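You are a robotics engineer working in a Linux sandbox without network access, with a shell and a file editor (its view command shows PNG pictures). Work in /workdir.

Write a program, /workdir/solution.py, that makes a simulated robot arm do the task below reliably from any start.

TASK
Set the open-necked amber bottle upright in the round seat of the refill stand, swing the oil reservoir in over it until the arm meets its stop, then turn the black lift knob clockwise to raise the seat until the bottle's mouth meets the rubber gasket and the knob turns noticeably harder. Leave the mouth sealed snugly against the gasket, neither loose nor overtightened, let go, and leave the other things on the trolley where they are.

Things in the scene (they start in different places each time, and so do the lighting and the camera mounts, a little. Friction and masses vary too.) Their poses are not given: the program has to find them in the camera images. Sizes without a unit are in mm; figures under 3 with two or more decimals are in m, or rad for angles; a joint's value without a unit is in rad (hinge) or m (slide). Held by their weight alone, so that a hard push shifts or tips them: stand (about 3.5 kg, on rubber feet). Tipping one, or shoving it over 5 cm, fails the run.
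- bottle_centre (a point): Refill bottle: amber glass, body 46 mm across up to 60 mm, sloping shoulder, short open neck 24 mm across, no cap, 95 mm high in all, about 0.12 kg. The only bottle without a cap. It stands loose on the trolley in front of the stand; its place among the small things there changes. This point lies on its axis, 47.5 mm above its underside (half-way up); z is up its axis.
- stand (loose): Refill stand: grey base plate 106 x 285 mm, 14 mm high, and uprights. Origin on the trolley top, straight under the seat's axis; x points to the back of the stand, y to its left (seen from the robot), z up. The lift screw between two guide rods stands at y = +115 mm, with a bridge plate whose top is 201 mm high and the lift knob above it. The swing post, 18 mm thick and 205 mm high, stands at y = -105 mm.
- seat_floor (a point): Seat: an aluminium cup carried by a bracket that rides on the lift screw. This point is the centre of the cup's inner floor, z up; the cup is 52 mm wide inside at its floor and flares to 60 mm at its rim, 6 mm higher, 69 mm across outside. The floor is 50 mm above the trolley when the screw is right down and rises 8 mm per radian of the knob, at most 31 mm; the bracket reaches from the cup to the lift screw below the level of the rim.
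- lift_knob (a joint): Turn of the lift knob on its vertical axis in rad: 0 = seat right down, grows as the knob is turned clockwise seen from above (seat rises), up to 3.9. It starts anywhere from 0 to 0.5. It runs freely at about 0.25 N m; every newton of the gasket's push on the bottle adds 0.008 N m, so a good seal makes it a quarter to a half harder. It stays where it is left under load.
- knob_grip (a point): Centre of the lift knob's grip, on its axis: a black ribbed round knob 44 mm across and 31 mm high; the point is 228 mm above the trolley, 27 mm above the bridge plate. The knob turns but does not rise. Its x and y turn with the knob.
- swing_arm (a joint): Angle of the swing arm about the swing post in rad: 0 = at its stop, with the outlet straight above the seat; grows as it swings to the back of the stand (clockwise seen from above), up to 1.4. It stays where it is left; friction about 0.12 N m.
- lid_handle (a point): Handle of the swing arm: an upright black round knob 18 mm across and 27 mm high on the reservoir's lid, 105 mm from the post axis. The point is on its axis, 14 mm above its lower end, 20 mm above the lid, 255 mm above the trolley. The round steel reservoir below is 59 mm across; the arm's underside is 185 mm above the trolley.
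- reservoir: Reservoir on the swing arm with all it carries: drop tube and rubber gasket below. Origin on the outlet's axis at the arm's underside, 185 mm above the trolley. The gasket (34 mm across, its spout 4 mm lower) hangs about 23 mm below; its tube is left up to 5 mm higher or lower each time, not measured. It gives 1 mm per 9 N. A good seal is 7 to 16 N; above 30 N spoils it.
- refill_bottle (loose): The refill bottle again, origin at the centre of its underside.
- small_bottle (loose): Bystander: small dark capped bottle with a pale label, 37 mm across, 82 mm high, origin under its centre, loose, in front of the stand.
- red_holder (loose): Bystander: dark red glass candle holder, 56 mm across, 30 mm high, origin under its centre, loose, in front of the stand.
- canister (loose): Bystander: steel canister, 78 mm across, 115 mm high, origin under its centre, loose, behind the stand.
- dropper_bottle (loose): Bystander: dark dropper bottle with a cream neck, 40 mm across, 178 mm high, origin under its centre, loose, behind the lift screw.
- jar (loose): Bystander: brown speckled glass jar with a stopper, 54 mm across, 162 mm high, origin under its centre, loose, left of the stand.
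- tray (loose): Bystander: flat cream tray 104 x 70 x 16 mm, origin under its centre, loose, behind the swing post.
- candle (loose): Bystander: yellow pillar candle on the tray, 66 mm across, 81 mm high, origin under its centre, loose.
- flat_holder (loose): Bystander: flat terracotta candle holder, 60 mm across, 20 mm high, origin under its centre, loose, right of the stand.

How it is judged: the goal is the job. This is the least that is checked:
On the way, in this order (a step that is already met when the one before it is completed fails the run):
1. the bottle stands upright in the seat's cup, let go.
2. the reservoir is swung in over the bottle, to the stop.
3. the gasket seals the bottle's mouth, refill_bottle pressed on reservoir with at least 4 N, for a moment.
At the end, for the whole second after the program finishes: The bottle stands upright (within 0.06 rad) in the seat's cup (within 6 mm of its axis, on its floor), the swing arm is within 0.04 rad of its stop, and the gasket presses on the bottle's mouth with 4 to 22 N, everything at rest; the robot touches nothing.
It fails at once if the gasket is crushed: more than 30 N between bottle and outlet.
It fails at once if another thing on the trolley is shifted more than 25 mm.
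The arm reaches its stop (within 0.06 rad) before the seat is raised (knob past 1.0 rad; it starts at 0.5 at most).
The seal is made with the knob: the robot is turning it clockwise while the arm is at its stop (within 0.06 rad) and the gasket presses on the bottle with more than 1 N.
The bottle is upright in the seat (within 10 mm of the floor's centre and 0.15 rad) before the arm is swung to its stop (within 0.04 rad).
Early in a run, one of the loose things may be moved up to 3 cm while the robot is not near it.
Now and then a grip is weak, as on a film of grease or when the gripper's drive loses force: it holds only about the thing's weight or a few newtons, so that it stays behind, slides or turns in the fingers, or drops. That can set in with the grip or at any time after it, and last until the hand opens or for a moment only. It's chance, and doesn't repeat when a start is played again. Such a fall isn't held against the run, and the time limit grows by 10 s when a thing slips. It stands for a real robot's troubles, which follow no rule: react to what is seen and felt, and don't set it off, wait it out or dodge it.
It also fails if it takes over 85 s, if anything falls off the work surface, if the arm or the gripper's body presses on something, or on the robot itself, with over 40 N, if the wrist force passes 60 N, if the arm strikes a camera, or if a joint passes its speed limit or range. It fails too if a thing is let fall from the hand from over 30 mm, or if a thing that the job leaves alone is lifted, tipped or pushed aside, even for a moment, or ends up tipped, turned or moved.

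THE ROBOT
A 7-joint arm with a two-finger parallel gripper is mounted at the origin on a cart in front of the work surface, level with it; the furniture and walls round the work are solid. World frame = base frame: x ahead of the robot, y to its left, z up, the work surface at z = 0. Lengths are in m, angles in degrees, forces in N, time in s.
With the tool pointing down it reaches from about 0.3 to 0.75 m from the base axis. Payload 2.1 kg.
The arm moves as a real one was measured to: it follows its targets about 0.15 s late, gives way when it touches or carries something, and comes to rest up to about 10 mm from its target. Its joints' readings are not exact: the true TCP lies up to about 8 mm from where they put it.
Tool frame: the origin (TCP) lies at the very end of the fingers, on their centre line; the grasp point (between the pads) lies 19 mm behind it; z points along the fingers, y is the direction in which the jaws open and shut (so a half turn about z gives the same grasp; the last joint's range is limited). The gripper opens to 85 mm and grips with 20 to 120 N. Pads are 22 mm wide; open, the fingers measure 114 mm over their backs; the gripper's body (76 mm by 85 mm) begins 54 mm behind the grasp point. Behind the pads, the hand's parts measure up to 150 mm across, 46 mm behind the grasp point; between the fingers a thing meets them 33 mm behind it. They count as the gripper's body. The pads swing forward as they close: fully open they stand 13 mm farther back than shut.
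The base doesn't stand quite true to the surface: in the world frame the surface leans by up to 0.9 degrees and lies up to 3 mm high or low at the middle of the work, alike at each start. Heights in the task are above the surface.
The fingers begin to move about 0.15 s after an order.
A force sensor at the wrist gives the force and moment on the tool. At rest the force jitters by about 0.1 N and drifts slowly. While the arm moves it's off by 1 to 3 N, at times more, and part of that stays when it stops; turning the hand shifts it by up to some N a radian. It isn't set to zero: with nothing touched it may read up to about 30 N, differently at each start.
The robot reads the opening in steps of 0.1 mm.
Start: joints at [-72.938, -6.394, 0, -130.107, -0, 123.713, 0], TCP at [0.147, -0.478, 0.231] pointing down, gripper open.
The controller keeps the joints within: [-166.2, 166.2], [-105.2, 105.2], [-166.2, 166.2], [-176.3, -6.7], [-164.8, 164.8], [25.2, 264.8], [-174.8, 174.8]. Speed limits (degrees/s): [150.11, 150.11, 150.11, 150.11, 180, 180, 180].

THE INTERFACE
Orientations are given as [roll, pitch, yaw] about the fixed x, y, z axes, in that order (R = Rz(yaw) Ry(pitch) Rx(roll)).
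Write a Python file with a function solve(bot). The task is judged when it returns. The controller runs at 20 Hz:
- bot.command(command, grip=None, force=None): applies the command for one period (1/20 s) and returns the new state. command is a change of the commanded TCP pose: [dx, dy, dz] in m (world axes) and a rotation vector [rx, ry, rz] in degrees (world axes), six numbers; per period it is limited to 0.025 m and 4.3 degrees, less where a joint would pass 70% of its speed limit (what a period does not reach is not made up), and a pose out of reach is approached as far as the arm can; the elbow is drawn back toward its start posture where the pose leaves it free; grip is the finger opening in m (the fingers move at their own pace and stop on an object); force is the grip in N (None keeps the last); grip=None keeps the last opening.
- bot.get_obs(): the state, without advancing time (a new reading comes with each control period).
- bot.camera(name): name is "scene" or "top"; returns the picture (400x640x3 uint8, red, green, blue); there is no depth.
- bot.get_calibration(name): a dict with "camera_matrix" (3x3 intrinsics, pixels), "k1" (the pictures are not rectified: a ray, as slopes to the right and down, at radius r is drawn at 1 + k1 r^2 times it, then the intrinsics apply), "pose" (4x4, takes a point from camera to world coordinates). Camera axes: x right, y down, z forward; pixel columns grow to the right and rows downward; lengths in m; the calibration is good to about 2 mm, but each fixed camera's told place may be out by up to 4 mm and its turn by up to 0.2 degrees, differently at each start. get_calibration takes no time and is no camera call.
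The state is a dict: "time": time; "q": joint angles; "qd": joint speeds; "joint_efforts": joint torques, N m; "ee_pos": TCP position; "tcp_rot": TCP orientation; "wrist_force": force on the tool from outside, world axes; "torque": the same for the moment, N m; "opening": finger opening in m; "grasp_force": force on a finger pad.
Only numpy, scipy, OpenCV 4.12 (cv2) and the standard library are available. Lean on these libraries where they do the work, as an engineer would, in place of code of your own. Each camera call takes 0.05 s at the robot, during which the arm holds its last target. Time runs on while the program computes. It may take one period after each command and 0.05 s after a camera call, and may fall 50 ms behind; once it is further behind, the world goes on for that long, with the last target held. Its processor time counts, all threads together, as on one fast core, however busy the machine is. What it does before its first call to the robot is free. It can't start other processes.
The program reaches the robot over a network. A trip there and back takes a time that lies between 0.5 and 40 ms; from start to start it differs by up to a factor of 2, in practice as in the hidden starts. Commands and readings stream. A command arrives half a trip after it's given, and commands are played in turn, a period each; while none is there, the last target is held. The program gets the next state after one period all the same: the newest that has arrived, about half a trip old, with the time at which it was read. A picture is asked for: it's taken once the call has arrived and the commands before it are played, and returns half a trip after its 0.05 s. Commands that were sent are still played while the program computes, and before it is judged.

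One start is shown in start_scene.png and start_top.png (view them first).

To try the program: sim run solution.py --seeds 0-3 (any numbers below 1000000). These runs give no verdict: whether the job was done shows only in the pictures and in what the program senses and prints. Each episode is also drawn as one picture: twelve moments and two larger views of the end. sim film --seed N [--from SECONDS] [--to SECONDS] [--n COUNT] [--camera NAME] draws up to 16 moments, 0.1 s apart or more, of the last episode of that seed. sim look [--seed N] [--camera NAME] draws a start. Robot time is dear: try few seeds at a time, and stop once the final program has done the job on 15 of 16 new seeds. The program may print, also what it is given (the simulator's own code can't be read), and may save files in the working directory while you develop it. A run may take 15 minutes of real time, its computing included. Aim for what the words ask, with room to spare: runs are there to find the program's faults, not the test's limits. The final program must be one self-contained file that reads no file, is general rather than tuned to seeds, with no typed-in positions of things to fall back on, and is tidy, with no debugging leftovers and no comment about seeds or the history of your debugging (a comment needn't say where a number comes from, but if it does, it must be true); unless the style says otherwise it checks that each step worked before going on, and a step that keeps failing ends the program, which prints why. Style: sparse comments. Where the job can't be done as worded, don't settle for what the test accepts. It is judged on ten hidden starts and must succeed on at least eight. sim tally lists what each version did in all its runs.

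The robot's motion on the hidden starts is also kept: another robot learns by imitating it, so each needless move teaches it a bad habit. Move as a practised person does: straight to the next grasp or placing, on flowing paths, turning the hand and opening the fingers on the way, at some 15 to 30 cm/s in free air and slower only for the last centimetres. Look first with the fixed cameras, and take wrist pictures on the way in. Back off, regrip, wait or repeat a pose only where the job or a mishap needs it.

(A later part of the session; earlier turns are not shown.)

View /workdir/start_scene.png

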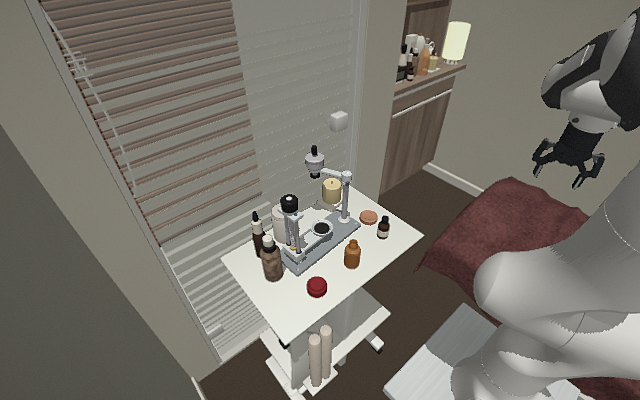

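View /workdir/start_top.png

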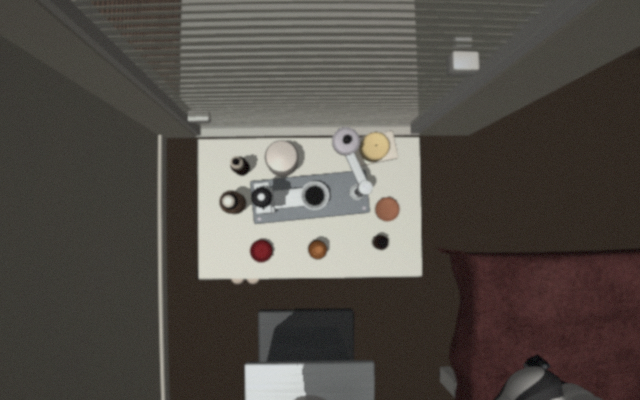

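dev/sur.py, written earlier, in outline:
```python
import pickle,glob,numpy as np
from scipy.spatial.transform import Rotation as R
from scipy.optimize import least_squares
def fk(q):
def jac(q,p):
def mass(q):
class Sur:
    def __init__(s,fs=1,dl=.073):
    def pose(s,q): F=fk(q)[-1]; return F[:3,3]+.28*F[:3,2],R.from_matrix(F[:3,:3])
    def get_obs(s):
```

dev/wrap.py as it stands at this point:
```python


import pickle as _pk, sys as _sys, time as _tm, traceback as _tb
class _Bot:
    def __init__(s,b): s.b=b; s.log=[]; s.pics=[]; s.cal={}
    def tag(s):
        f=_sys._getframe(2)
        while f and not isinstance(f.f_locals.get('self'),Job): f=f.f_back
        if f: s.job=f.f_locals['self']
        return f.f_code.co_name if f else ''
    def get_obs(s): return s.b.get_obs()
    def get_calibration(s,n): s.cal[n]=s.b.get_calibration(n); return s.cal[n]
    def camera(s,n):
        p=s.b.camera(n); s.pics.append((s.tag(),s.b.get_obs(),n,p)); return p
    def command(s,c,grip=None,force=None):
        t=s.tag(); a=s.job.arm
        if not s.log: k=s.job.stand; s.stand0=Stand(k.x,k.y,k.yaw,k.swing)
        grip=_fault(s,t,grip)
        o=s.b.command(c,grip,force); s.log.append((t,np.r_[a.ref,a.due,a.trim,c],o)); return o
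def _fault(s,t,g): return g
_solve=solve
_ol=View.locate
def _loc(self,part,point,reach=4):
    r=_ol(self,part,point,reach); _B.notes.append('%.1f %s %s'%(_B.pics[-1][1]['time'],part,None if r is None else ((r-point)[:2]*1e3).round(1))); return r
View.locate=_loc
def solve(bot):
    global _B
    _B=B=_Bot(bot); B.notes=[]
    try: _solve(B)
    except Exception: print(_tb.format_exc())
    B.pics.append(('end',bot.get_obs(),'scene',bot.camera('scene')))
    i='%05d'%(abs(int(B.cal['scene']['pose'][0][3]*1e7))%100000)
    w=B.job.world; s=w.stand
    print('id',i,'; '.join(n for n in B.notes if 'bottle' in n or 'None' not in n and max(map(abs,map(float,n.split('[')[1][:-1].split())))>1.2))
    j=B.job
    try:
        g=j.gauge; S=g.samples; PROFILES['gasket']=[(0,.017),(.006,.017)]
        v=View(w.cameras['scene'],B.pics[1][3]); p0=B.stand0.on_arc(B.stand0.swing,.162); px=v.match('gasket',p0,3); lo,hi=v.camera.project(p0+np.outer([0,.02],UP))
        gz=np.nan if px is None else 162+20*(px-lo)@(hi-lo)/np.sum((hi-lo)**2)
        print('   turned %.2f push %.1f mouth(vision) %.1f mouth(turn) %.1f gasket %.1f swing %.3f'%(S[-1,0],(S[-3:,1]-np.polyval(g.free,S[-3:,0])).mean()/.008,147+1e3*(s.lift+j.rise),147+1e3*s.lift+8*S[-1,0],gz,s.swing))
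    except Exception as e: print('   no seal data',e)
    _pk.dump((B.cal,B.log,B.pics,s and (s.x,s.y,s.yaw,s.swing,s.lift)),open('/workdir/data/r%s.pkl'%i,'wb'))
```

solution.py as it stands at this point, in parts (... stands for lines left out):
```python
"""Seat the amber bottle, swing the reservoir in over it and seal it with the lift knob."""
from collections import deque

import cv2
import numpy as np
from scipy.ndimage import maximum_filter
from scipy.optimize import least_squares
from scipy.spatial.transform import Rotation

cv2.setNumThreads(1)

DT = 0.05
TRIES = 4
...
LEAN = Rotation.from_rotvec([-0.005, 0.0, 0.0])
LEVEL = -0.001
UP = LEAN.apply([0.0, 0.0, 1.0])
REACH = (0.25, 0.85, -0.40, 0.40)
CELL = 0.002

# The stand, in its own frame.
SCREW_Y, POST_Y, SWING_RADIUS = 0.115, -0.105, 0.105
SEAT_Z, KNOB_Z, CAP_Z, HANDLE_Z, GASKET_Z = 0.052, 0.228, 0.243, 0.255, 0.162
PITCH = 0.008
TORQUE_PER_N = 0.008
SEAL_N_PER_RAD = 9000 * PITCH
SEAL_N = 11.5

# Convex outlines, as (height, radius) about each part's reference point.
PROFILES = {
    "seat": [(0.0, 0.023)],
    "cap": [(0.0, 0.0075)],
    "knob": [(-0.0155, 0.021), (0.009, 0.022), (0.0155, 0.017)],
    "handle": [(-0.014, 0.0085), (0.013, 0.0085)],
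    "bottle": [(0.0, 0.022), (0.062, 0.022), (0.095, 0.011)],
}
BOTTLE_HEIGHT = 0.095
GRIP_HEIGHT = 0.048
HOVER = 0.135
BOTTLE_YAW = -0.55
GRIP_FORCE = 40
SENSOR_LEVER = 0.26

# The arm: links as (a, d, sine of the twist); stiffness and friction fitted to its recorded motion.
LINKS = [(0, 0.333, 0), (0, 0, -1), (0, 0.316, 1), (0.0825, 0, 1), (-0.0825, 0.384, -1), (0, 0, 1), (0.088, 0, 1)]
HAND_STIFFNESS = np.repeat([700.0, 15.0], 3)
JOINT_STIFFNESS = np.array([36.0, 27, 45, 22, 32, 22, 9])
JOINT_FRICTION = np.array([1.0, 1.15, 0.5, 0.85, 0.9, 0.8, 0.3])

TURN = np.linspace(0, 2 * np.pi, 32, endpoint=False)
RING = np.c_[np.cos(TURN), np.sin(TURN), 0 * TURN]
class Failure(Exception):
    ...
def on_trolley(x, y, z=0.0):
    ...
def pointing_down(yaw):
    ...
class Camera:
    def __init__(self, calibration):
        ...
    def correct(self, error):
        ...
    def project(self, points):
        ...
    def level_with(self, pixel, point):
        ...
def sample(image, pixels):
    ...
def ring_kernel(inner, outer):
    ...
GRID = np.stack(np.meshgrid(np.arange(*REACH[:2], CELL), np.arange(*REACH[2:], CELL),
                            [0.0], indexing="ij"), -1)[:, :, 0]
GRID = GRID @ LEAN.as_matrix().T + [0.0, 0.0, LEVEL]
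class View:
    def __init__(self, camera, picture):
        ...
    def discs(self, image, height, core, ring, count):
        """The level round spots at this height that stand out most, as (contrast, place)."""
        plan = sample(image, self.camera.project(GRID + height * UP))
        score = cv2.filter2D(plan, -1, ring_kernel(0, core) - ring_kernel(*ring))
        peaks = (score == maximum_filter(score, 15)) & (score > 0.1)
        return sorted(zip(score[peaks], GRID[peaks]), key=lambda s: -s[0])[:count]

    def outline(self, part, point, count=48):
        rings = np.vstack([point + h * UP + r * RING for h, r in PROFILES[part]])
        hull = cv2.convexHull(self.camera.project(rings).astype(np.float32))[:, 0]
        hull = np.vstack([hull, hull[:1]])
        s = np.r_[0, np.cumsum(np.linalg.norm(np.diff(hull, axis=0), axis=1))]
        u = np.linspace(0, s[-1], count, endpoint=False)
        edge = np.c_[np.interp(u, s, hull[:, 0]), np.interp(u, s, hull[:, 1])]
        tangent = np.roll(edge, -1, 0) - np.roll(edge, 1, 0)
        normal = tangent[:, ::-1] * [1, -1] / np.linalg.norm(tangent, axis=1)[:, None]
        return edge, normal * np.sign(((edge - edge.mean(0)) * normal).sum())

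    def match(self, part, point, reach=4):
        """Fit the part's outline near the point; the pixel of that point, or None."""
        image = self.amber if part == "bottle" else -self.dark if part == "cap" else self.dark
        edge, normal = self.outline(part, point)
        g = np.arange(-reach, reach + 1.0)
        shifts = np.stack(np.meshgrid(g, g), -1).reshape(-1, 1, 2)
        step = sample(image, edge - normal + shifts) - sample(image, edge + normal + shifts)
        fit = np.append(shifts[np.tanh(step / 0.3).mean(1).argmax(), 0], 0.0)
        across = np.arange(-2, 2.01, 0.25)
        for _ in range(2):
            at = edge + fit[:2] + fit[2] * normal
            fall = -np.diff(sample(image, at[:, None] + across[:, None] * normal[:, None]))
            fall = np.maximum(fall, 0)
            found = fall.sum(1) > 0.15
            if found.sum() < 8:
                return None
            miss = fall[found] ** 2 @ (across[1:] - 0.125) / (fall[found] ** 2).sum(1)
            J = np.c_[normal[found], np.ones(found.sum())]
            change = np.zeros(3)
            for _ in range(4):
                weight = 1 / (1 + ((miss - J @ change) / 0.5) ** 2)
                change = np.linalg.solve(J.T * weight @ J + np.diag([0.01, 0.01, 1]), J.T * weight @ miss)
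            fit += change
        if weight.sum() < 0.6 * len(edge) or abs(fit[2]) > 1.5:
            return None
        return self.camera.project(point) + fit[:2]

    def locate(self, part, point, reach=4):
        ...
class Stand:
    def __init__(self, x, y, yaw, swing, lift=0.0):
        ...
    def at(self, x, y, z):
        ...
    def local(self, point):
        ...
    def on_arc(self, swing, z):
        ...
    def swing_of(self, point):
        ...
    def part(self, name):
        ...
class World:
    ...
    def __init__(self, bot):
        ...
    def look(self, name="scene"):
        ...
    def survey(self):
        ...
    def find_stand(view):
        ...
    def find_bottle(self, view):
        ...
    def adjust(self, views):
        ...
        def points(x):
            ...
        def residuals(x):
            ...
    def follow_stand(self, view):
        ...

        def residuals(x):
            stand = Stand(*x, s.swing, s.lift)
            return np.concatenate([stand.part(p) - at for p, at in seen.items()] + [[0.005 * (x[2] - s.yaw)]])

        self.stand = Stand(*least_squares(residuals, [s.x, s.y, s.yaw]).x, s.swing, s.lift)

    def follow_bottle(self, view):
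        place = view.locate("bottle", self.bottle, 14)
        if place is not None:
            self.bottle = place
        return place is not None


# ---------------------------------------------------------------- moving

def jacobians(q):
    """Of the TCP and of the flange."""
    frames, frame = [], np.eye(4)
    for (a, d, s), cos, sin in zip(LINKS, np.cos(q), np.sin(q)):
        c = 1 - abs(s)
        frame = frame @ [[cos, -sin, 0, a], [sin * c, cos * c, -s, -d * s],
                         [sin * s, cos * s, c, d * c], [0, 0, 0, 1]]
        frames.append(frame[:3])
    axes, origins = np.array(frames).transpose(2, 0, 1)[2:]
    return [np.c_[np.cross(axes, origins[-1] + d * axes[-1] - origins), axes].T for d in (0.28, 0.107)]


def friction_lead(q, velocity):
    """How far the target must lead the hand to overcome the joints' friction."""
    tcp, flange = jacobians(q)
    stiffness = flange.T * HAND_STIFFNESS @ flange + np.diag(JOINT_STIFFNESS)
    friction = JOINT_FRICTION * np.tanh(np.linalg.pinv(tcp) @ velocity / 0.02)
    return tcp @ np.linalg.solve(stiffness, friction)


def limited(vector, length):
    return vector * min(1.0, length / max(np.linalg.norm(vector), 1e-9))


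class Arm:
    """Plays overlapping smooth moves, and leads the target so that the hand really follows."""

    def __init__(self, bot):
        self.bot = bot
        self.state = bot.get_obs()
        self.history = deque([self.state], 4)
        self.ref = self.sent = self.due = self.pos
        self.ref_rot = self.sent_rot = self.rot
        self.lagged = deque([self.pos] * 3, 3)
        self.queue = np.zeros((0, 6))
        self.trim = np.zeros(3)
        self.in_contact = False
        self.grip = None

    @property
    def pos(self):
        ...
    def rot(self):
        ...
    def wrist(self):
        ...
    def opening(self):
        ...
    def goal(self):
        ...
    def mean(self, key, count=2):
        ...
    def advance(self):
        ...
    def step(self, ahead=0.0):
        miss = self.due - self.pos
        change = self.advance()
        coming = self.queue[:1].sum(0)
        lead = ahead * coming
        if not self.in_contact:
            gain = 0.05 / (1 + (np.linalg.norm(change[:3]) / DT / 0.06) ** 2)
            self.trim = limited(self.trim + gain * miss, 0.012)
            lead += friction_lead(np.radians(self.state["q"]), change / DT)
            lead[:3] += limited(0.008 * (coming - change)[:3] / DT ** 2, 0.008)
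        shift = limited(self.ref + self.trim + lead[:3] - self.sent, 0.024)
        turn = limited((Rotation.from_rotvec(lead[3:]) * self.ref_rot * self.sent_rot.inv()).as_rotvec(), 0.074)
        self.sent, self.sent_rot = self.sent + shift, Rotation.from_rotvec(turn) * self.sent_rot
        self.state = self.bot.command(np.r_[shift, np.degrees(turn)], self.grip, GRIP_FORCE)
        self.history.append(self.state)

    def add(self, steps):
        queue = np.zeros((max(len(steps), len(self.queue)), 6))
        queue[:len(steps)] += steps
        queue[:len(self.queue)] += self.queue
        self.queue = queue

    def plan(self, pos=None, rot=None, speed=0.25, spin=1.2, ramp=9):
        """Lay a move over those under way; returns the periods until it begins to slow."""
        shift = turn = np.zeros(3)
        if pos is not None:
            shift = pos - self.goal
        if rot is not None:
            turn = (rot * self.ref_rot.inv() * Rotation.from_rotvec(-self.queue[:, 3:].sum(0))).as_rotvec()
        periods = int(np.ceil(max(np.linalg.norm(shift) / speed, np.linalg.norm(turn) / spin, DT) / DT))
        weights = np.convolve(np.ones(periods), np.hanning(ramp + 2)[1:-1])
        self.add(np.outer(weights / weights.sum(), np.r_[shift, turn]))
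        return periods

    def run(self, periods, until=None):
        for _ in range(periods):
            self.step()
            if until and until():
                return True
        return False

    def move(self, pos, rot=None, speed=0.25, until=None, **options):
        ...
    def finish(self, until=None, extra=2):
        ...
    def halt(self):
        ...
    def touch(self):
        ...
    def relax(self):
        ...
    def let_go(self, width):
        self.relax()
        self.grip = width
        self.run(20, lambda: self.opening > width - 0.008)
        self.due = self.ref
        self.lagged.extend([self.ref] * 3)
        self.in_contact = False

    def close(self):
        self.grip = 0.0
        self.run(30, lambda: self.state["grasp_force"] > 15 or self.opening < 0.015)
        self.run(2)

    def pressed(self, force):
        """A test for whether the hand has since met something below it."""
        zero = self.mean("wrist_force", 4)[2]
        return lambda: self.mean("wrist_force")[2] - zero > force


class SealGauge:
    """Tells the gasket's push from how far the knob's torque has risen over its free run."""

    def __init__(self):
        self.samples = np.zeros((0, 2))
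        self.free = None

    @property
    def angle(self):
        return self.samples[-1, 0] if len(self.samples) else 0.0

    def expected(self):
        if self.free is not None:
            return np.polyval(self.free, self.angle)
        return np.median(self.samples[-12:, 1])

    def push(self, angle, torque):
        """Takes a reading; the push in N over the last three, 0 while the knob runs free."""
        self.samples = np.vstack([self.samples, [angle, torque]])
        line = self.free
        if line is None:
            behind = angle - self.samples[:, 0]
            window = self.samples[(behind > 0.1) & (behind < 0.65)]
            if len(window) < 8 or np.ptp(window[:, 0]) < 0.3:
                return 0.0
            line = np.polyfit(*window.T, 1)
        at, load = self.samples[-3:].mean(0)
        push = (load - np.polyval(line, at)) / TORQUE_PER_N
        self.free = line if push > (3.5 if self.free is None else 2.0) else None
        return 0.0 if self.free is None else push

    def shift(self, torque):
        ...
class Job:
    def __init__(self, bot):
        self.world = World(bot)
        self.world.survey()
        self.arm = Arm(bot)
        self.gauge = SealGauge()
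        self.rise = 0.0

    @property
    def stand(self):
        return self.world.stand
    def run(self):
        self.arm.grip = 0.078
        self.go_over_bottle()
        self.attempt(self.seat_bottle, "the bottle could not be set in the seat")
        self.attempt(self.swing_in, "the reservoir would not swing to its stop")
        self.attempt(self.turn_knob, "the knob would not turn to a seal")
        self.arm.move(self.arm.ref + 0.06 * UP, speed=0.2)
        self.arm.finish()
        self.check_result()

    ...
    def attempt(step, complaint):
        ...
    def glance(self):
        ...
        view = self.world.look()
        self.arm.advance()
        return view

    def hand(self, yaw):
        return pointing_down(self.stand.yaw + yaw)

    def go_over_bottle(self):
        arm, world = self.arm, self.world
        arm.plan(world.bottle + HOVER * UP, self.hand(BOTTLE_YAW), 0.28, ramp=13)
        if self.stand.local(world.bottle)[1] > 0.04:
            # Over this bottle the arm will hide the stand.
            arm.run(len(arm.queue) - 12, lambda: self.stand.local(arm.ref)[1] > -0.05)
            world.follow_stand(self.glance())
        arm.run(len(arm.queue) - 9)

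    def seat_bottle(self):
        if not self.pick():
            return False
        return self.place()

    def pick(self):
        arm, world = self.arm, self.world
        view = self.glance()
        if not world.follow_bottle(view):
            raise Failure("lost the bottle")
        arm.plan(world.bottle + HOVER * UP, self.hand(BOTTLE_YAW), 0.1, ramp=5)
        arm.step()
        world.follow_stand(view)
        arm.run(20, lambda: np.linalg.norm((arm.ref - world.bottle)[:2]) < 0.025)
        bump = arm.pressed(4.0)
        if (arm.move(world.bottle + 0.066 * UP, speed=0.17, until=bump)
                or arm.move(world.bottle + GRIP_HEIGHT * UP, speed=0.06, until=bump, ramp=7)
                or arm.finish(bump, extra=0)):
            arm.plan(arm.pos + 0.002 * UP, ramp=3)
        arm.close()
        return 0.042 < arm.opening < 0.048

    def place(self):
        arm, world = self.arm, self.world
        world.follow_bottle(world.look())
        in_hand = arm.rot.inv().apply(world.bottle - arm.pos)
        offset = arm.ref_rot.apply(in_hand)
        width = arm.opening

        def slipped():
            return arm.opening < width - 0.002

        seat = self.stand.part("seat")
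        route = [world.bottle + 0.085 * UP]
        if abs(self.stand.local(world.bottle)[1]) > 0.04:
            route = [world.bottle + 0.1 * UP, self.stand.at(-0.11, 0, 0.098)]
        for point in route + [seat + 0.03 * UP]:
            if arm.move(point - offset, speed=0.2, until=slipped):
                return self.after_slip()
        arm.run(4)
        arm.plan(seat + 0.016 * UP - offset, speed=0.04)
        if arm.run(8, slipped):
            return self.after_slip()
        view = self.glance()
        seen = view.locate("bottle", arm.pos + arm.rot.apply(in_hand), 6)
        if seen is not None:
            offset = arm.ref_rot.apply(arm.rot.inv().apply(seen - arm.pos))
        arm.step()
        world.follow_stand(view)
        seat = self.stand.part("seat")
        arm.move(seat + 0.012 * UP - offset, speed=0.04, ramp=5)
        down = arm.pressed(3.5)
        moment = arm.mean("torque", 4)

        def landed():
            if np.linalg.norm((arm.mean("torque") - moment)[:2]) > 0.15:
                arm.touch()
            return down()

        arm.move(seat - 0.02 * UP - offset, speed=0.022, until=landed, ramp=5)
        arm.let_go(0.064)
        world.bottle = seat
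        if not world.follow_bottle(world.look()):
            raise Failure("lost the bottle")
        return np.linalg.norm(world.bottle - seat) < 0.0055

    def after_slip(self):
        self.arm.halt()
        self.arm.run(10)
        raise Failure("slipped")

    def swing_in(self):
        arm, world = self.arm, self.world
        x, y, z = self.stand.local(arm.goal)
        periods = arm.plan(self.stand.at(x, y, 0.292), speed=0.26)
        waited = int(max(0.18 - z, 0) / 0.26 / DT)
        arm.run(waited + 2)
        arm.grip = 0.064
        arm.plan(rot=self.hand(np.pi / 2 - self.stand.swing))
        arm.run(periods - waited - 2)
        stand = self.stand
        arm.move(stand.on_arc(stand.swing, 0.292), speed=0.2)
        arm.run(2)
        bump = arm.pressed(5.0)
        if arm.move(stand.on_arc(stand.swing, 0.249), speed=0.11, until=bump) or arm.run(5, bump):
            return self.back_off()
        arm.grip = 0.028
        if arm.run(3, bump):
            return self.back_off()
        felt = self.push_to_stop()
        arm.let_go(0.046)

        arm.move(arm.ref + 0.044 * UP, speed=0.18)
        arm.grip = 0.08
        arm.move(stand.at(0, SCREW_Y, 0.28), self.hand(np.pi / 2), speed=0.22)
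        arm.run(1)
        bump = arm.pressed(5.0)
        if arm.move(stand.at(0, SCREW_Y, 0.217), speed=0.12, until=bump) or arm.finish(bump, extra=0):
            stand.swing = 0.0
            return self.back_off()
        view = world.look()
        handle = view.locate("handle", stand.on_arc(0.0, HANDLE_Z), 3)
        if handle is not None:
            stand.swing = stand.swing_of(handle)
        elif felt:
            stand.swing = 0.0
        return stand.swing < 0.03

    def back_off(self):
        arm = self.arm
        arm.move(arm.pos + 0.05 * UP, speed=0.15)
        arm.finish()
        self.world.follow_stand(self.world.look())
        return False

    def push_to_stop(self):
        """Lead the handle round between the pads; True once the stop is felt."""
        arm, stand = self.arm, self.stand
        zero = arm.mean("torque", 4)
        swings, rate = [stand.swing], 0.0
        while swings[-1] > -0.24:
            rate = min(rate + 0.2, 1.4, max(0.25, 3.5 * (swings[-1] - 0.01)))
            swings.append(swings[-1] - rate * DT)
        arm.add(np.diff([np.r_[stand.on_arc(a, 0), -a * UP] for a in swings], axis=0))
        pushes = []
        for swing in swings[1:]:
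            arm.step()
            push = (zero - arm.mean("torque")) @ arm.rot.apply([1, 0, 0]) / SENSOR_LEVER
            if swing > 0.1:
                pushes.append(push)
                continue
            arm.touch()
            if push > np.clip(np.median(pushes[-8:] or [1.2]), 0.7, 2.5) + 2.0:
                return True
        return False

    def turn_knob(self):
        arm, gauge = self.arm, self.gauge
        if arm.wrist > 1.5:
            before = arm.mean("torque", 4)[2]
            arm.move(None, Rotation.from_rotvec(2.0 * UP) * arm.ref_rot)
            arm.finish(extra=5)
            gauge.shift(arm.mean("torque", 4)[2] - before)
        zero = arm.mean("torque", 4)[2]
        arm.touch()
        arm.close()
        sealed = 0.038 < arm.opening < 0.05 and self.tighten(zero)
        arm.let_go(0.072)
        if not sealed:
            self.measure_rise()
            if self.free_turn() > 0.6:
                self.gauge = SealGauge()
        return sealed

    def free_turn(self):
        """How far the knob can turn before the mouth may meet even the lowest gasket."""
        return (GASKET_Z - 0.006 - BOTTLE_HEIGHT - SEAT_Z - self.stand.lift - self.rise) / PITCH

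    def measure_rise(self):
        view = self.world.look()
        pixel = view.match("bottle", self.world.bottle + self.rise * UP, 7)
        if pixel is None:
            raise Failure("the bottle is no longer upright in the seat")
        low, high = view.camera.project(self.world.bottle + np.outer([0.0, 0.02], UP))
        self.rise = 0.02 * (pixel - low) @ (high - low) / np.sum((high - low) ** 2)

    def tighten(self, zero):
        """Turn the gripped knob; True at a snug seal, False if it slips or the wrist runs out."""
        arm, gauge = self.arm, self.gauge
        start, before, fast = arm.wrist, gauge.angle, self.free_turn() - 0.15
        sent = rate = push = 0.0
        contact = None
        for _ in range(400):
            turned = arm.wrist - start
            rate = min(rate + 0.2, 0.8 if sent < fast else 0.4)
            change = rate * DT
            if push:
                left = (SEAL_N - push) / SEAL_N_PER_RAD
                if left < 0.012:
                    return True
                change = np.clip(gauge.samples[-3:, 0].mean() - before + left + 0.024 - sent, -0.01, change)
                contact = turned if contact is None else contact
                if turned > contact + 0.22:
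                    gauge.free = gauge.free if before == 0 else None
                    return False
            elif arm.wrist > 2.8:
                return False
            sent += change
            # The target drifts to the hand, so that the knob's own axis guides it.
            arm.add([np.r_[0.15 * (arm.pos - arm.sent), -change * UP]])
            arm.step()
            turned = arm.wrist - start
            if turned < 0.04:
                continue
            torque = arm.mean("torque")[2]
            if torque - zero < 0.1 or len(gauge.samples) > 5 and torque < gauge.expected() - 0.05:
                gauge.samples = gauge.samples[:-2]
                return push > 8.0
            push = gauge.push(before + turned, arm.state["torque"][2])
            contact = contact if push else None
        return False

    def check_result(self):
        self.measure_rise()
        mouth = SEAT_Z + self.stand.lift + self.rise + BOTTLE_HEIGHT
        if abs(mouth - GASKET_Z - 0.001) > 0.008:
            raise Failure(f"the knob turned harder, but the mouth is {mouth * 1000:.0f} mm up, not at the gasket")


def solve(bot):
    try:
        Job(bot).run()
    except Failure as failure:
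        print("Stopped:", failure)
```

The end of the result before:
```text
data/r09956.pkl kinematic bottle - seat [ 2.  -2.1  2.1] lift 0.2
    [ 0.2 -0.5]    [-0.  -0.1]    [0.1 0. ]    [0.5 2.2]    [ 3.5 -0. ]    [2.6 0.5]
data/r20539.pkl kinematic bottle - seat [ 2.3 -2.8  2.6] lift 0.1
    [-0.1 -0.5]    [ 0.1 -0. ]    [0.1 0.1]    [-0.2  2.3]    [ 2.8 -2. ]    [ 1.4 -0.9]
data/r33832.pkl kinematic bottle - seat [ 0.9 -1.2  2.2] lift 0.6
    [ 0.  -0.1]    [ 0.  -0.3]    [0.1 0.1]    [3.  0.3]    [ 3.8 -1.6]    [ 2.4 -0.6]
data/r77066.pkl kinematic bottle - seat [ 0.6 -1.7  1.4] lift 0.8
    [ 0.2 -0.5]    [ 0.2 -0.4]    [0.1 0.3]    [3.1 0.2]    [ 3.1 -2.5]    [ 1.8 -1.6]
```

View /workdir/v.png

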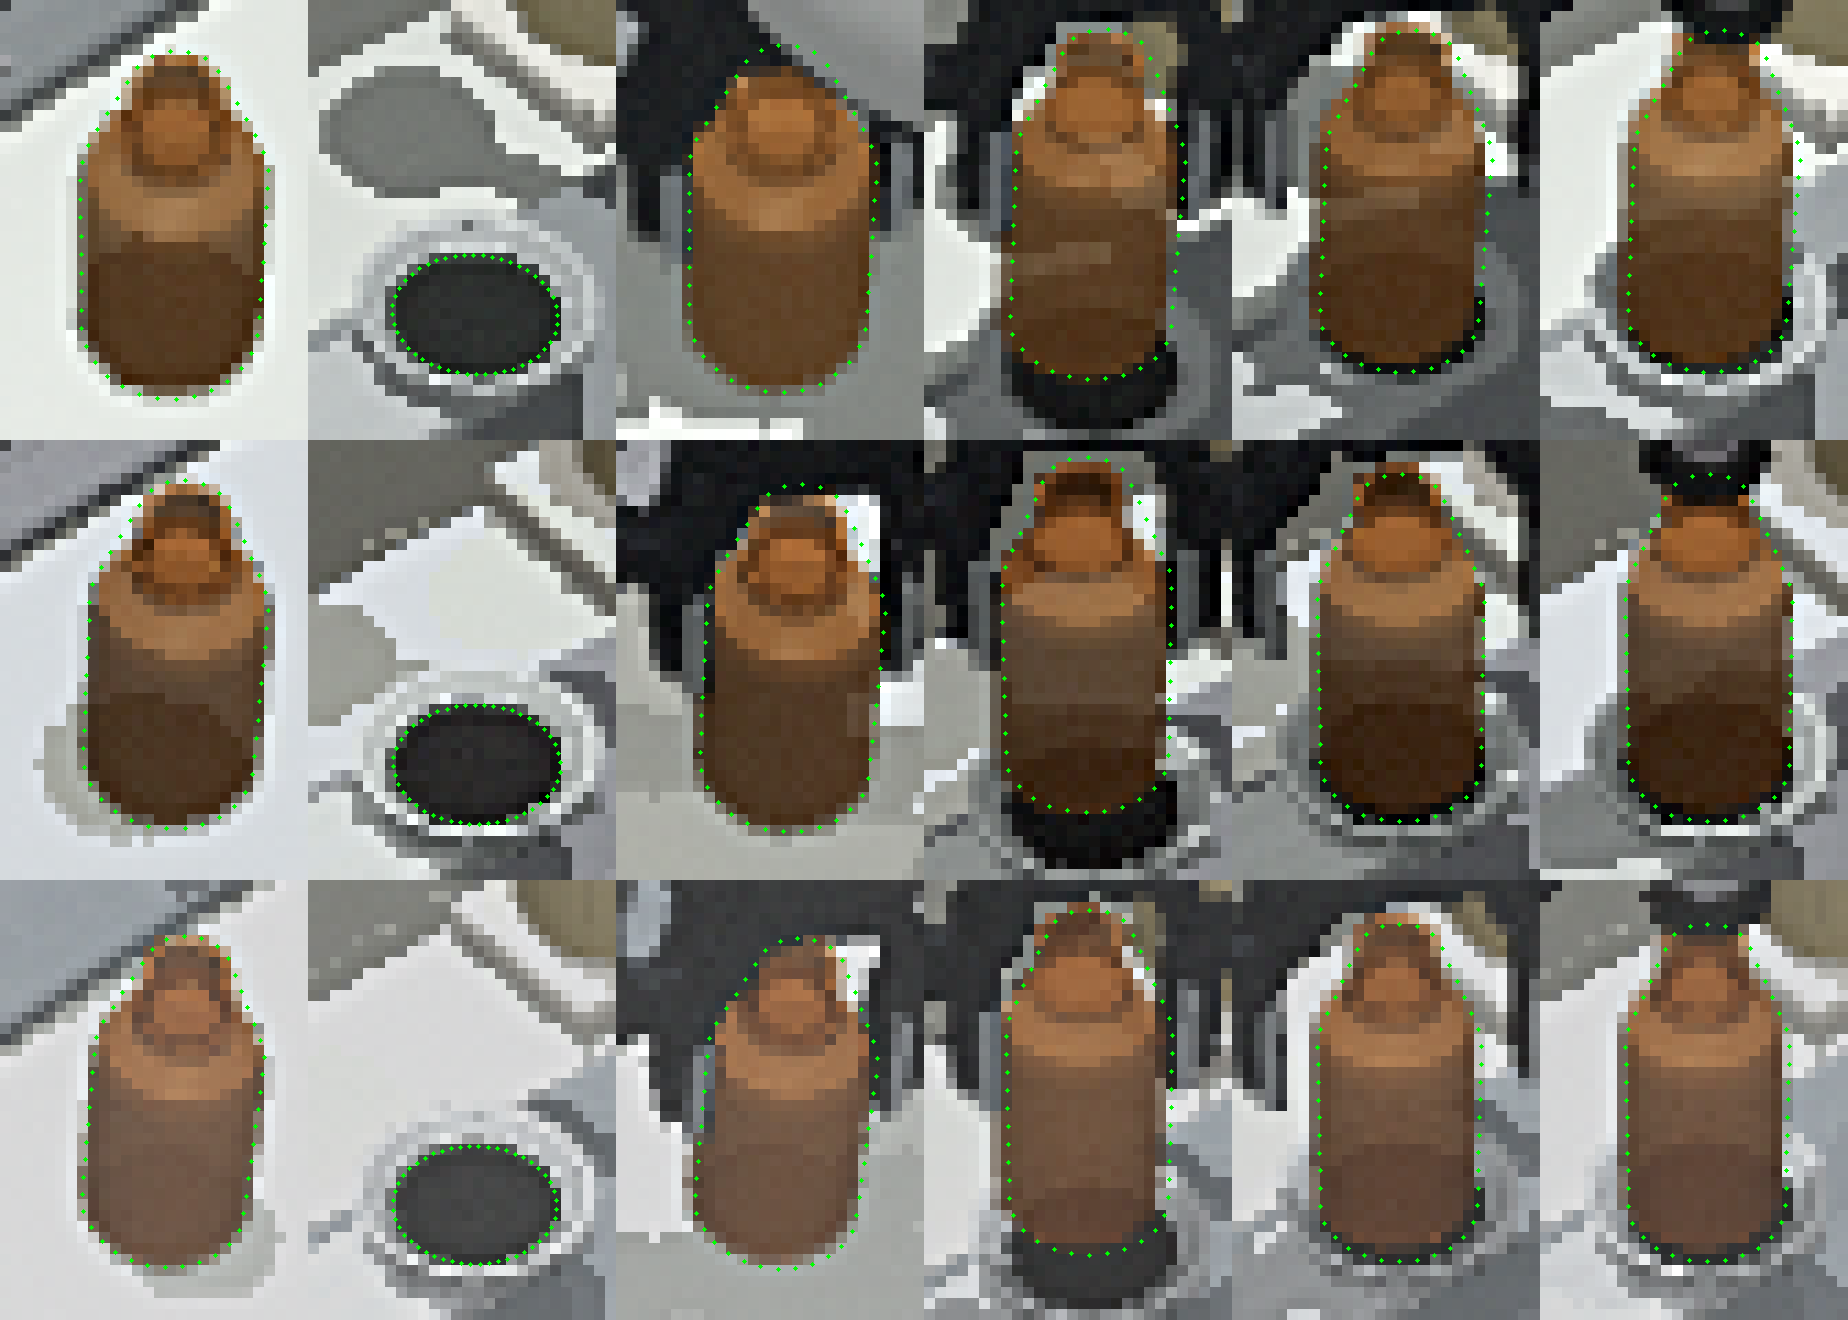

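```bash
cd /workdir; python3 - <<'E'
s=open('solution.py').read()
def rep(a,b):
    global s
    assert s.count(a)==1,(s.count(a),a); s=s.replace(a,b)
def between(a,b,new):
    global s
    i=s.index(a); j=s.index(b,i); s=s[:i]+new+s[j:]
rep("import least_squares","import least_squares, minimize")
rep('''    def outline(self, part, point, count=48):
        rings = np.vstack([point + h * UP + r * RING for h, r in PROFILES[part]])
''','''    def outline(self, part, point, axis=UP, count=48):
        ring = RING @ np.linalg.svd(axis[None])[2][[1, 2, 0]]
        rings = np.vstack([point + h * axis + r * ring for h, r in PROFILES[part]])
''')
between('    def match(self','        across = np','''    def feature(self, part):
        return self.amber if part == "bottle" else -self.dark if part == "cap" else self.dark

    def contrast(self, part, edge, normal, reach=0):
        """The best contrast across the outline, 1 at most, and the whole-pixel shift that gives it."""
        g = np.arange(-reach, reach + 1.0)
        shifts = np.stack(np.meshgrid(g, g), -1).reshape(-1, 1, 2)
        image = self.feature(part)
        step = sample(image, edge - normal + shifts) - sample(image, edge + normal + shifts)
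        scores = np.tanh(step / 0.3).mean(1)
        return scores.max(), shifts[scores.argmax(), 0]

    def match(self, part, point, reach=4):
        """Fit the part's outline near the point; the pixel of that point, or None."""
        image = self.feature(part)
        edge, normal = self.outline(part, point)
        fit = np.append(self.contrast(part, edge, normal, reach)[1], 0.0)
''')
rep('''        return place is not None

''','''        return place is not None

    def search_bottle(self):
        """Find a dropped bottle, standing or lying; returns its axis."""
        views = [self.look("top"), self.look("scene")]
        self.follow_stand(views[1])
        top = views[0]

        def pose(x):
            axis = x[3:] / np.linalg.norm(x[3:])
            return x[:3] - BOTTLE_HEIGHT / 2 * axis, axis

        def score(x, reach=0):
            return np.mean([v.contrast("bottle", *v.outline("bottle", *pose(x)), reach)[0] for v in views])

        lying = [(h + BOTTLE_RADIUS, axis) for h in (0.0, PLATE_Z, SEAT_Z) for axis in RING[::3]]
        standing = [(h + BOTTLE_HEIGHT / 2, UP) for h in (0.0, PLATE_Z, SEAT_Z)]
        spots = [p + 0.03 * UP for _, p in top.discs(top.amber, 0.03, 0.02, (0.028, 0.034), 30)
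                 if np.all(np.abs(self.stand.local(p)[:2] - [-0.07, 0]) < [0.15, 0.28])][:5]
        guesses = [np.r_[top.camera.level_with(top.camera.project(p), self.stand.at(0, 0, h)), axis]
                   for p in spots for h, axis in lying + standing]
        steps = np.vstack([np.zeros(6), np.diag([0.006] * 3 + [0.25] * 3)])
        fits = [minimize(lambda x: -score(x), g, method="Nelder-Mead",
                         options={"initial_simplex": g + steps, "maxfev": 200})
                for g in sorted(guesses, key=lambda g: -score(g, 3))[:4]]
        best = min(fits, key=lambda f: f.fun, default=None)
        if best is None or best.fun > -0.55:
            raise Failure("the bottle was dropped and cannot be seen")
        self.bottle, axis = pose(best.x)
        return axis

''')
rep("BOTTLE_HEIGHT = 0.095\n","BOTTLE_HEIGHT, BOTTLE_RADIUS = 0.095, 0.023\nPAD_DEPTH = 0.019\n")
rep("PITCH = 0.008\n","PLATE_Z = 0.014\nPITCH = 0.008\n")
rep("gain = 0.05 /","gain = 0.07 /")
rep('''        self.grip = None

''','''        self.grip = None
        self.idle_torques = []

''')
rep('''        self.history.append(self.state)

''','''        self.history.append(self.state)
        if not self.in_contact and self.rot.apply([0, 0, -1]) @ UP > 0.998:
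            self.idle_torques.append((self.yaw, self.state["torque"][2]))

    def torque_zero(self):
        """The sensor's zero about the vertical swings with the hand's yaw; fit it to the way so far."""
        def terms(yaw):
            return np.array([np.ones_like(yaw), np.cos(yaw), np.sin(yaw)]).T

        yaws, torques = np.array(self.idle_torques).T
        fit = np.linalg.lstsq(terms(yaws), torques, rcond=None)[0]
        miss = np.abs(terms(yaws) @ fit - torques)
        good = miss < 4 * np.median(miss)
        fit = np.linalg.lstsq(terms(yaws[good]), torques[good], rcond=None)[0]
        return lambda yaw: terms(yaw) @ fit

''')
rep('''    @property
    def wrist''','''    @property
    def yaw(self):
        return np.radians(self.state["tcp_rot"][2])

    @property
    def wrist''')
between('    def close(self)','    def pressed','''    def close(self):
        """Close on a thing; True if it is held firmly and is as wide as the bottle or the knob."""
        self.grip = 0.0
        self.run(5)
        self.run(20, lambda: self.history[0]["opening"] - self.opening < 0.0005 or self.firm())
        self.run(2)
        return self.firm() and 0.041 < self.opening < 0.049

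    def firm(self):
        return self.state["grasp_force"] > 0.4 * GRIP_FORCE

''')
between('class SealGauge','# -------','''class SealGauge:
    """Tells the gasket's push from how far the knob's torque has risen over its free run."""

    def __init__(self):
        self.samples = np.zeros((0, 2))
        self.free = None
        self.push = 0.0

    @property
    def angle(self):
        """Of the knob, over the same readings as the push."""
        return self.samples[-3:, 0].mean() if len(self.samples) else 0.0

    def read(self, angle, torque):
        self.samples = np.vstack([self.samples, [angle, torque]])
        behind = angle - self.samples[:, 0]
        run = self.samples[(behind > 0.12) & (behind < 0.6), 1]
        if not self.push and len(run) >= 5:
            self.free = np.median(run)
        if self.free is not None:
            push = (self.samples[-3:, 1].mean() - self.free) / TORQUE_PER_N
            self.push = push if push > (2.0 if self.push else 3.0) else 0.0


''')
rep('''        self.rise = 0.0

''','''        self.rise = 0.0
        self.grip_height = GRIP_HEIGHT
        self.home = None

''')
between('    def go_over_bottle','    def swing_in','''    def go_over_bottle(self):
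        arm, world = self.arm, self.world
        arm.grip = 0.078
        arm.plan(world.bottle + HOVER * UP, self.hand(BOTTLE_YAW), 0.28, ramp=13)
        if self.stand.local(world.bottle)[1] > 0.04:
            # Over this bottle the arm will hide the stand.
            arm.run(len(arm.queue) - 12, lambda: self.stand.local(arm.ref)[1] > -0.05)
            world.follow_stand(self.glance())
        arm.run(len(arm.queue) - 9)

    def seat_bottle(self):
        if self.pick() and self.place():
            return True
        self.recover_bottle()
        return self.seated()

    def seated(self):
        return np.linalg.norm(self.world.bottle - self.stand.part("seat")) < 0.0055

    def pick(self):
        arm, world = self.arm, self.world
        for _ in range(TRIES):
            view, before = self.glance(), world.bottle
            if not world.follow_bottle(view):
                return False
            arm.plan(world.bottle + HOVER * UP, self.hand(BOTTLE_YAW), 0.1, ramp=5)
            arm.step()
            world.follow_stand(view)
            if np.linalg.norm(world.bottle - before) < 0.004:
                break
            arm.run(5)
        if self.home is None:
            self.home = world.bottle
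        arm.run(20, lambda: np.linalg.norm((arm.ref - world.bottle)[:2]) < 0.025)
        bump = arm.pressed(4.0)
        if (arm.move(world.bottle + 0.066 * UP, speed=0.17, until=bump)
                or arm.move(world.bottle + self.grip_height * UP, speed=0.06, until=bump, ramp=7)
                or arm.finish(bump, extra=0)):
            arm.plan(arm.pos + 0.002 * UP, ramp=3)
        if (arm.pos - world.bottle) @ UP > 0.07:
            return False
        if arm.close():
            return True
        if 0.02 < arm.opening < 0.043:
            self.grip_height -= 0.006
        arm.let_go(0.07)
        return False

    def place(self):
        arm, world = self.arm, self.world
        world.follow_bottle(world.look())
        in_hand = arm.rot.inv().apply(world.bottle - arm.pos)
        offset = arm.ref_rot.apply(in_hand)
        slipped = self.slip_test()
        seat = self.stand.part("seat")
        x, y, _ = self.stand.local(world.bottle)
        route = [self.stand.at(x, y, 0.085)]
        if abs(y) > 0.04:
            route = [self.stand.at(x, y, 0.1), self.stand.at(-0.11, 0, 0.098)]
        if (any(arm.move(p - offset, speed=0.2, until=slipped) for p in route + [seat + 0.03 * UP])
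                or arm.run(4, slipped)):
            return self.put_back(offset)
        arm.plan(seat + 0.016 * UP - offset, speed=0.04)
        if arm.run(8, slipped):
            return self.put_back(offset)

        view = self.glance()
        expected = arm.pos + arm.rot.apply(in_hand)
        seen = view.locate("bottle", expected, 6)
        if seen is not None:
            sight = (seen - view.camera.t) / np.linalg.norm((seen - view.camera.t)[:2])
            nearer = (expected - seen)[:2] @ sight[:2]
            # A bottle that looks much nearer has slid down in the fingers.
            seen = seen + sight * (nearer if nearer > 0.004 else 0.0)
            offset = arm.ref_rot.apply(arm.rot.inv().apply(seen - arm.pos))
        arm.step()
        world.follow_stand(view)
        seat = self.stand.part("seat")
        arm.move(seat + 0.012 * UP - offset, speed=0.04, ramp=5)
        self.set_down(seat - offset, 0.022)
        world.bottle = seat
        return world.follow_bottle(world.look()) and self.seated()

    def slip_test(self):
        arm, width = self.arm, self.arm.opening
        return lambda: arm.opening < width - 0.002 or not arm.firm()

    def set_down(self, pos, speed):
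        """Lower the held bottle towards the hand position until it lands, and let go."""
        arm = self.arm
        down, moment = arm.pressed(3.5), arm.mean("torque", 4)

        def landed():
            if np.linalg.norm((arm.mean("torque") - moment)[:2]) > 0.15:
                arm.touch()
            return down() or arm.opening < 0.015

        if not arm.move(pos, speed=speed, until=landed, ramp=5):
            arm.move(pos - 0.02 * UP, speed=0.022, until=landed, ramp=5)
        arm.let_go(0.064)

    def put_back(self, offset):
        """After a slip: set the bottle down on the nearest clear spot, if it still hangs in the fingers."""
        arm, world = self.arm, self.world
        arm.halt()
        arm.run(5)
        here = arm.ref + offset
        if np.linalg.norm((here - world.bottle)[:2]) > 0.03:
            x, y, _ = self.stand.local(here)
            world.bottle = self.stand.part("seat") if abs(y) < 0.03 and x > -0.07 else self.home
        across = (world.bottle - here) * [1, 1, 0]
        if arm.opening > 0.018 and np.linalg.norm(across) > 0.01:
            arm.move(arm.ref + min(0.04, 2 * (0.046 - arm.opening)) * UP, speed=0.2)
            arm.move(arm.goal + across, speed=0.15, until=lambda: arm.opening < 0.015)
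            arm.finish()
        if arm.opening > 0.018:
            self.set_down(world.bottle - offset, 0.05)
        else:
            arm.let_go(0.064)
        return False

    def recover_bottle(self):
        """Find the bottle again, stand it up if it has fallen, and bring the hand over it."""
        arm, world = self.arm, self.world
        arm.move(arm.goal + max(HOVER - (arm.goal - world.bottle) @ UP, 0.0) * UP, speed=0.15)
        for spot in (self.stand.part("seat"), self.home):
            seen = spot is not None and world.look().locate("bottle", spot, 3)
            if isinstance(seen, np.ndarray) and np.linalg.norm(seen - spot) < (0.009 if spot is self.home else 0.0055):
                world.bottle = seen
                return self.come_over(seen)
        for _ in range(TRIES):
            self.come_over(self.stand.at(-0.26, -0.3, 0.08))
            arm.finish()
            axis = world.search_bottle()
            if axis @ UP > 0.9:
                return self.come_over(world.bottle)
            if self.home is not None and self.stand_up(axis):
                return self.come_over(world.bottle)
        raise Failure("the fallen bottle could not be stood up")

    def come_over(self, point, rot=None, height=HOVER):
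        """Bring the hand above the point, keeping in front of the stand's uprights."""
        arm, stand = self.arm, self.stand
        here, there = stand.local(arm.goal), stand.local(point + height * UP)
        route = []
        if np.linalg.norm((there - here)[:2]) > 0.03:
            z = max(here[2], there[2], HOVER)
            route = [(*here[:2], z)] if z - here[2] > 0.02 else []
            route += [(-0.12, y, z) for x, y, _ in (here, there) if x > -0.09]
        for via in route:
            arm.move(stand.at(*via), speed=0.2)
        if arm.grip:
            arm.grip = 0.078
        arm.move(stand.at(*there), rot or self.hand(BOTTLE_YAW))

    def stand_up(self, axis):
        """Lay the fallen bottle on its old spot, grip it at 45 degrees, and right it with a half turn of the hand."""
        arm, world, stand = self.arm, self.world, self.stand
        side = 1 if stand.local(self.home)[1] > 0.04 else -1
        lean = stand.axes @ [-0.5, 0.866 * side, 0.0]
        heading, wanted = np.arctan2(axis[1], axis[0]), np.arctan2(lean[1], lean[0])
        yaw = (heading + np.pi / 2) % np.pi - np.pi / 2
        end_yaw = (yaw + wanted - heading + np.pi) % (2 * np.pi) - np.pi
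        body = world.bottle + 0.04 * axis
        depth = PAD_DEPTH - 0.008

        self.come_over(body, pointing_down(yaw), 0.1)
        arm.grip = 0.066
        arm.finish()
        bump = arm.pressed(4.0)
        if arm.move(body - depth * UP, speed=0.07, until=bump) or arm.finish(bump):
            arm.plan(arm.pos + 0.002 * UP, ramp=3)
        if not arm.close():
            arm.let_go(0.066)
            return False
        lift = (arm.pos - body) @ UP
        laid = self.home + stand.axes @ [-0.005, 0, BOTTLE_RADIUS]
        self.come_over(laid, pointing_down(yaw), 0.11)
        self.turn_by((end_yaw - yaw) * UP)
        arm.move(laid + (lift + 0.02) * UP, speed=0.12)
        arm.finish()
        if arm.opening < 0.04:
            arm.let_go(0.066)
            return False
        self.set_down(laid + lift * UP, 0.03)

        # The pads stay on both sides of it while the hand leans over its neck.
        pads = laid + 0.02 * lean + 0.006 * UP
        back = (lean + UP) / np.sqrt(2)
        arm.move(arm.ref + 0.014 * UP, speed=0.1)
        if abs(end_yaw - self.lean_yaw(wanted)) > 1:
            arm.move(arm.goal + 0.05 * UP, speed=0.15)
            arm.finish()
            self.turn_by((self.lean_yaw(wanted) - end_yaw) * UP)
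        leaning = Rotation.from_rotvec(np.cross(UP, lean) * np.pi / 4) * pointing_down(self.lean_yaw(wanted))
        arm.move(pads + 0.005 * back, leaning, spin=0.8)
        arm.finish()
        bump = arm.pressed(4.0)
        if arm.move(pads - PAD_DEPTH * back, speed=0.05, until=bump) or arm.finish(bump):
            arm.plan(arm.pos + 0.002 * UP, ramp=3)
        held = arm.close()
        if held:
            base = arm.ref_rot.inv().apply(laid - 0.04 * lean - arm.pos)
            arm.move(arm.ref + 0.1 * UP, speed=0.15)
            self.turn_by(np.pi * np.sign(arm.wrist) * back)
            pos = self.home - arm.ref_rot.apply(base)
            arm.move(pos + 0.02 * UP, speed=0.12)
            arm.finish()
            self.set_down(pos, 0.03)
        else:
            arm.let_go(0.064)
        arm.grip = 0.078
        arm.move(arm.ref + 0.06 * back + 0.04 * UP, speed=0.12)
        arm.move(self.home + 0.16 * UP, self.hand(BOTTLE_YAW))
        arm.finish()
        world.bottle = self.home
        return held and world.follow_bottle(world.look())

    @staticmethod
    def lean_yaw(heading):
        return (heading + np.pi / 2) % np.pi - np.pi / 2

    def turn_by(self, turn):
        self.arm.run(len(self.arm.queue) - 3)
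        self.arm.lay(np.r_[0, 0, 0, turn], np.linalg.norm(turn) / 1.2)
        self.arm.finish(extra=0)

''')
between("        periods = int(np.ceil(max(","    def run(self, periods",'''        seconds = max(np.linalg.norm(shift) / speed, np.linalg.norm(turn) / spin)
        return self.lay(np.r_[shift, turn], seconds, ramp)

    def lay(self, change, seconds, ramp=9):
        periods = max(int(np.ceil(seconds / DT)), 1)
        weights = np.convolve(np.ones(periods), np.hanning(ramp + 2)[1:-1])
        self.add(np.outer(weights / weights.sum(), change))
        return periods

''')
rep("        self.arm.grip = 0.078\n        self.go_over","        self.go_over")
between('''        view = world.look()
        handle =''','    def back_off','''        swing = world.find_swing(world.look())
        if swing is not None or felt:
            stand.swing = swing or 0.0
        return stand.swing < 0.03

''')
rep('''    def follow_bottle''','''    def find_swing(self, view):
        for swing in np.arange(0.0, 1.4, 0.1):
            seen = view.locate("handle", self.stand.on_arc(swing, HANDLE_Z), 2)
            if seen is not None:
                found = self.stand.swing_of(seen)
                if np.linalg.norm(self.stand.on_arc(found, HANDLE_Z) - seen) < 0.003:
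                    return found
        return None

    def follow_bottle''')
between("            if swing > 0.1:","    def free_turn",'''            harder = push - np.median(pushes[-8:] or [1.2])
            if swing > 0.1:
                pushes.append(push)
                if push > 7.0:
                    return False
            else:
                arm.touch()
                if harder > 2.0:
                    return True
        return False

    def turn_knob(self):
        arm = self.arm
        if arm.wrist > 1.5:
            self.turn_by(2.0 * UP)
        zero = arm.torque_zero()
        arm.touch()
        sealed = arm.close() and self.tighten(zero)
        arm.let_go(0.072)
        if not sealed:
            self.measure_rise()
            if self.free_turn() > 0.5:
                self.gauge = SealGauge()
        return sealed

''')
between("        arm, gauge = self.arm, self.gauge\n        start","    def check_result",'''        arm, gauge = self.arm, self.gauge
        origin, fast = arm.wrist - gauge.angle, self.free_turn() - 0.15
        start = sent = contact = gauge.angle
        rate = 0.0
        for _ in range(400):
            rate = min(rate + 0.2, 0.8 if sent - start < fast else 0.4)
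            change = rate * DT
            if gauge.push:
                left = (SEAL_N - gauge.push) / SEAL_N_PER_RAD
                if left < 0.012:
                    return True
                change = np.clip(gauge.angle + left + WRIST_LAG - sent, -0.01, change)
            else:
                contact = gauge.angle
            if arm.wrist > 2.8 or gauge.angle > contact + 0.22:
                return gauge.push > 8.0
            sent += change
            # The target drifts to the hand, so that the knob's own axis guides it.
            arm.add([np.r_[0.15 * (arm.pos - arm.sent), -change * UP]])
            arm.step()
            angle, torque = arm.wrist - origin, arm.state["torque"][2] - zero(arm.yaw)
            if angle - start < 0.025:
                continue
            if torque < max(0.1, (gauge.free or 0.0) - 0.05):
                return gauge.push > 8.0
            gauge.read(angle, torque)
        return False

''')
rep("SENSOR_LEVER = 0.26\n","SENSOR_LEVER = 0.26\nWRIST_LAG = 0.024\n")
open('solution.py','w').write(s)
w=open('dev/wrap.py').read().replace("(S[-3:,1]-np.polyval(g.free,S[-3:,0])).mean()/.008","g.push")
open('dev/wrap.py','w').write(w)
E
cat > dev/dry.py <<'E'
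import sys; sys.path.insert(0,'/workdir'); import solution as S; from sur import *
from multiprocessing import Pool
LO=np.array([-166.2,-105.2,-166.2,-176.3,-164.8,25.2,-174.8]); HI=np.array([166.2,105.2,166.2,-6.7,164.8,264.8,174.8])
def run(a):
    hy,head,yaw,sx=a; b=Sur(); j=S.Job.__new__(S.Job); W=type('W',(),{})(); j.world=W; W.stand=S.Stand(sx,0,yaw,1.); W.look=lambda:0; W.follow_bottle=lambda v:True
    j.arm=A=S.Arm(b); A.grip=.07; j.home=W.stand.at(-.122,hy,0); W.bottle=W.stand.at(-.09,0,.023); Q=[]; c=b.command; Z=[]
    def cmd(*x): o=c(*x); o['opening']=.045 if not A.grip else A.grip; o['grasp_force']=40; Q.append(o['q']); Z.append(min(f[2,3] for f in fk(b.q)[3:])); return o
    b.command=cmd; j.come_over(W.stand.at(-.26,-.3,.08)); A.finish(); t=b.t
    j.stand_up(np.array([np.cos(head),np.sin(head),0])); Q=np.array(Q)
    return a,np.minimum(Q-LO,HI-Q).min(0).round(),np.abs(np.diff(Q,axis=0)).max()*20//1,round(b.t-t),Q[-1].round(),round(min(Z),2)
for r in Pool(4).map(run,[(hy,h,y,sx) for hy in(-.14,0,.14) for h,y,sx in((0.2,.12,.55),(1.5,-.12,.58),(-2.,.12,.58),(3,-.12,.55))]): print(*r)
E
OMP_NUM_THREADS=1 python3 dev/dry.py
```

```text
(-0.14, 0.2, 0.12, 0.55) [ 93.  80. 142.  29. 108.  91.  26.] 85.0 29 [ -25.   -5.    6. -140.    1.  135.    7.] 0.22
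(-0.14, 1.5, -0.12, 0.58) [ 93.  80. 150.  23.  91.  99.  22.] 112.0 29 [ -24.   -7.    8. -143.    2.  135.   23.] 0.22
(-0.14, -2.0, 0.12, 0.58) [ 93.  78. 149.  33. 108.  91.  29.] 76.0 22 [ -23.   -0.    5. -135.    0.  134.    8.] 0.22
(-0.14, 3, -0.12, 0.55) [ 93.  75. 140.  17.  92.  99.  20.] 123.0 23 [ -27.  -12.   11. -148.    3.  136.   21.] 0.22
(0, 0.2, 0.12, 0.55) [ 93.  84. 142.  22.  90.  99.  19.] 118.0 28 [ -12.  -12.   11. -148.    3.  136.   22.] 0.22
(0, 1.5, -0.12, 0.58) [ 93.  80. 150.  21.  69.  99.  18.] 144.0 29 [  -8.   -7.   10. -143.    2.  136.   40.] 0.21
(0, -2.0, 0.12, 0.58) [ 93.  86. 146.  28.  91.  99.  23.] 118.0 21 [ -10.   -7.    9. -143.    2.  135.   24.] 0.22
(0, 3, -0.12, 0.55) [ 93.  75. 140.  16.  68.  97.  15.] 168.0 22 [ -11.  -12.   13. -149.    4.  136.   39.] 0.21
(0.14, 0.2, 0.12, 0.55) [ 93.  84. 142.  23.  92.  93.  19.] 115.0 29 [  25.  -11.   -7. -147.   -3.  135.   42.] 0.21
(0.14, 1.5, -0.12, 0.58) [ 93.  77. 150.  23. 108.  83.  29.] 81.0 27 [  26.   -0.   -7. -135.   -1.  134.   55.] 0.21
(0.14, -2.0, 0.12, 0.58) [ 93.  86. 149.  28.  91.  93.  23.] 111.0 24 [  23.   -7.   -7. -142.   -2.  135.   40.] 0.21
(0.14, 3, -0.12, 0.55) [ 93.  75. 140.  17. 108.  84.  25.] 81.0 24 [  27.   -5.   -7. -140.   -2.  135.   57.] 0.21
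```

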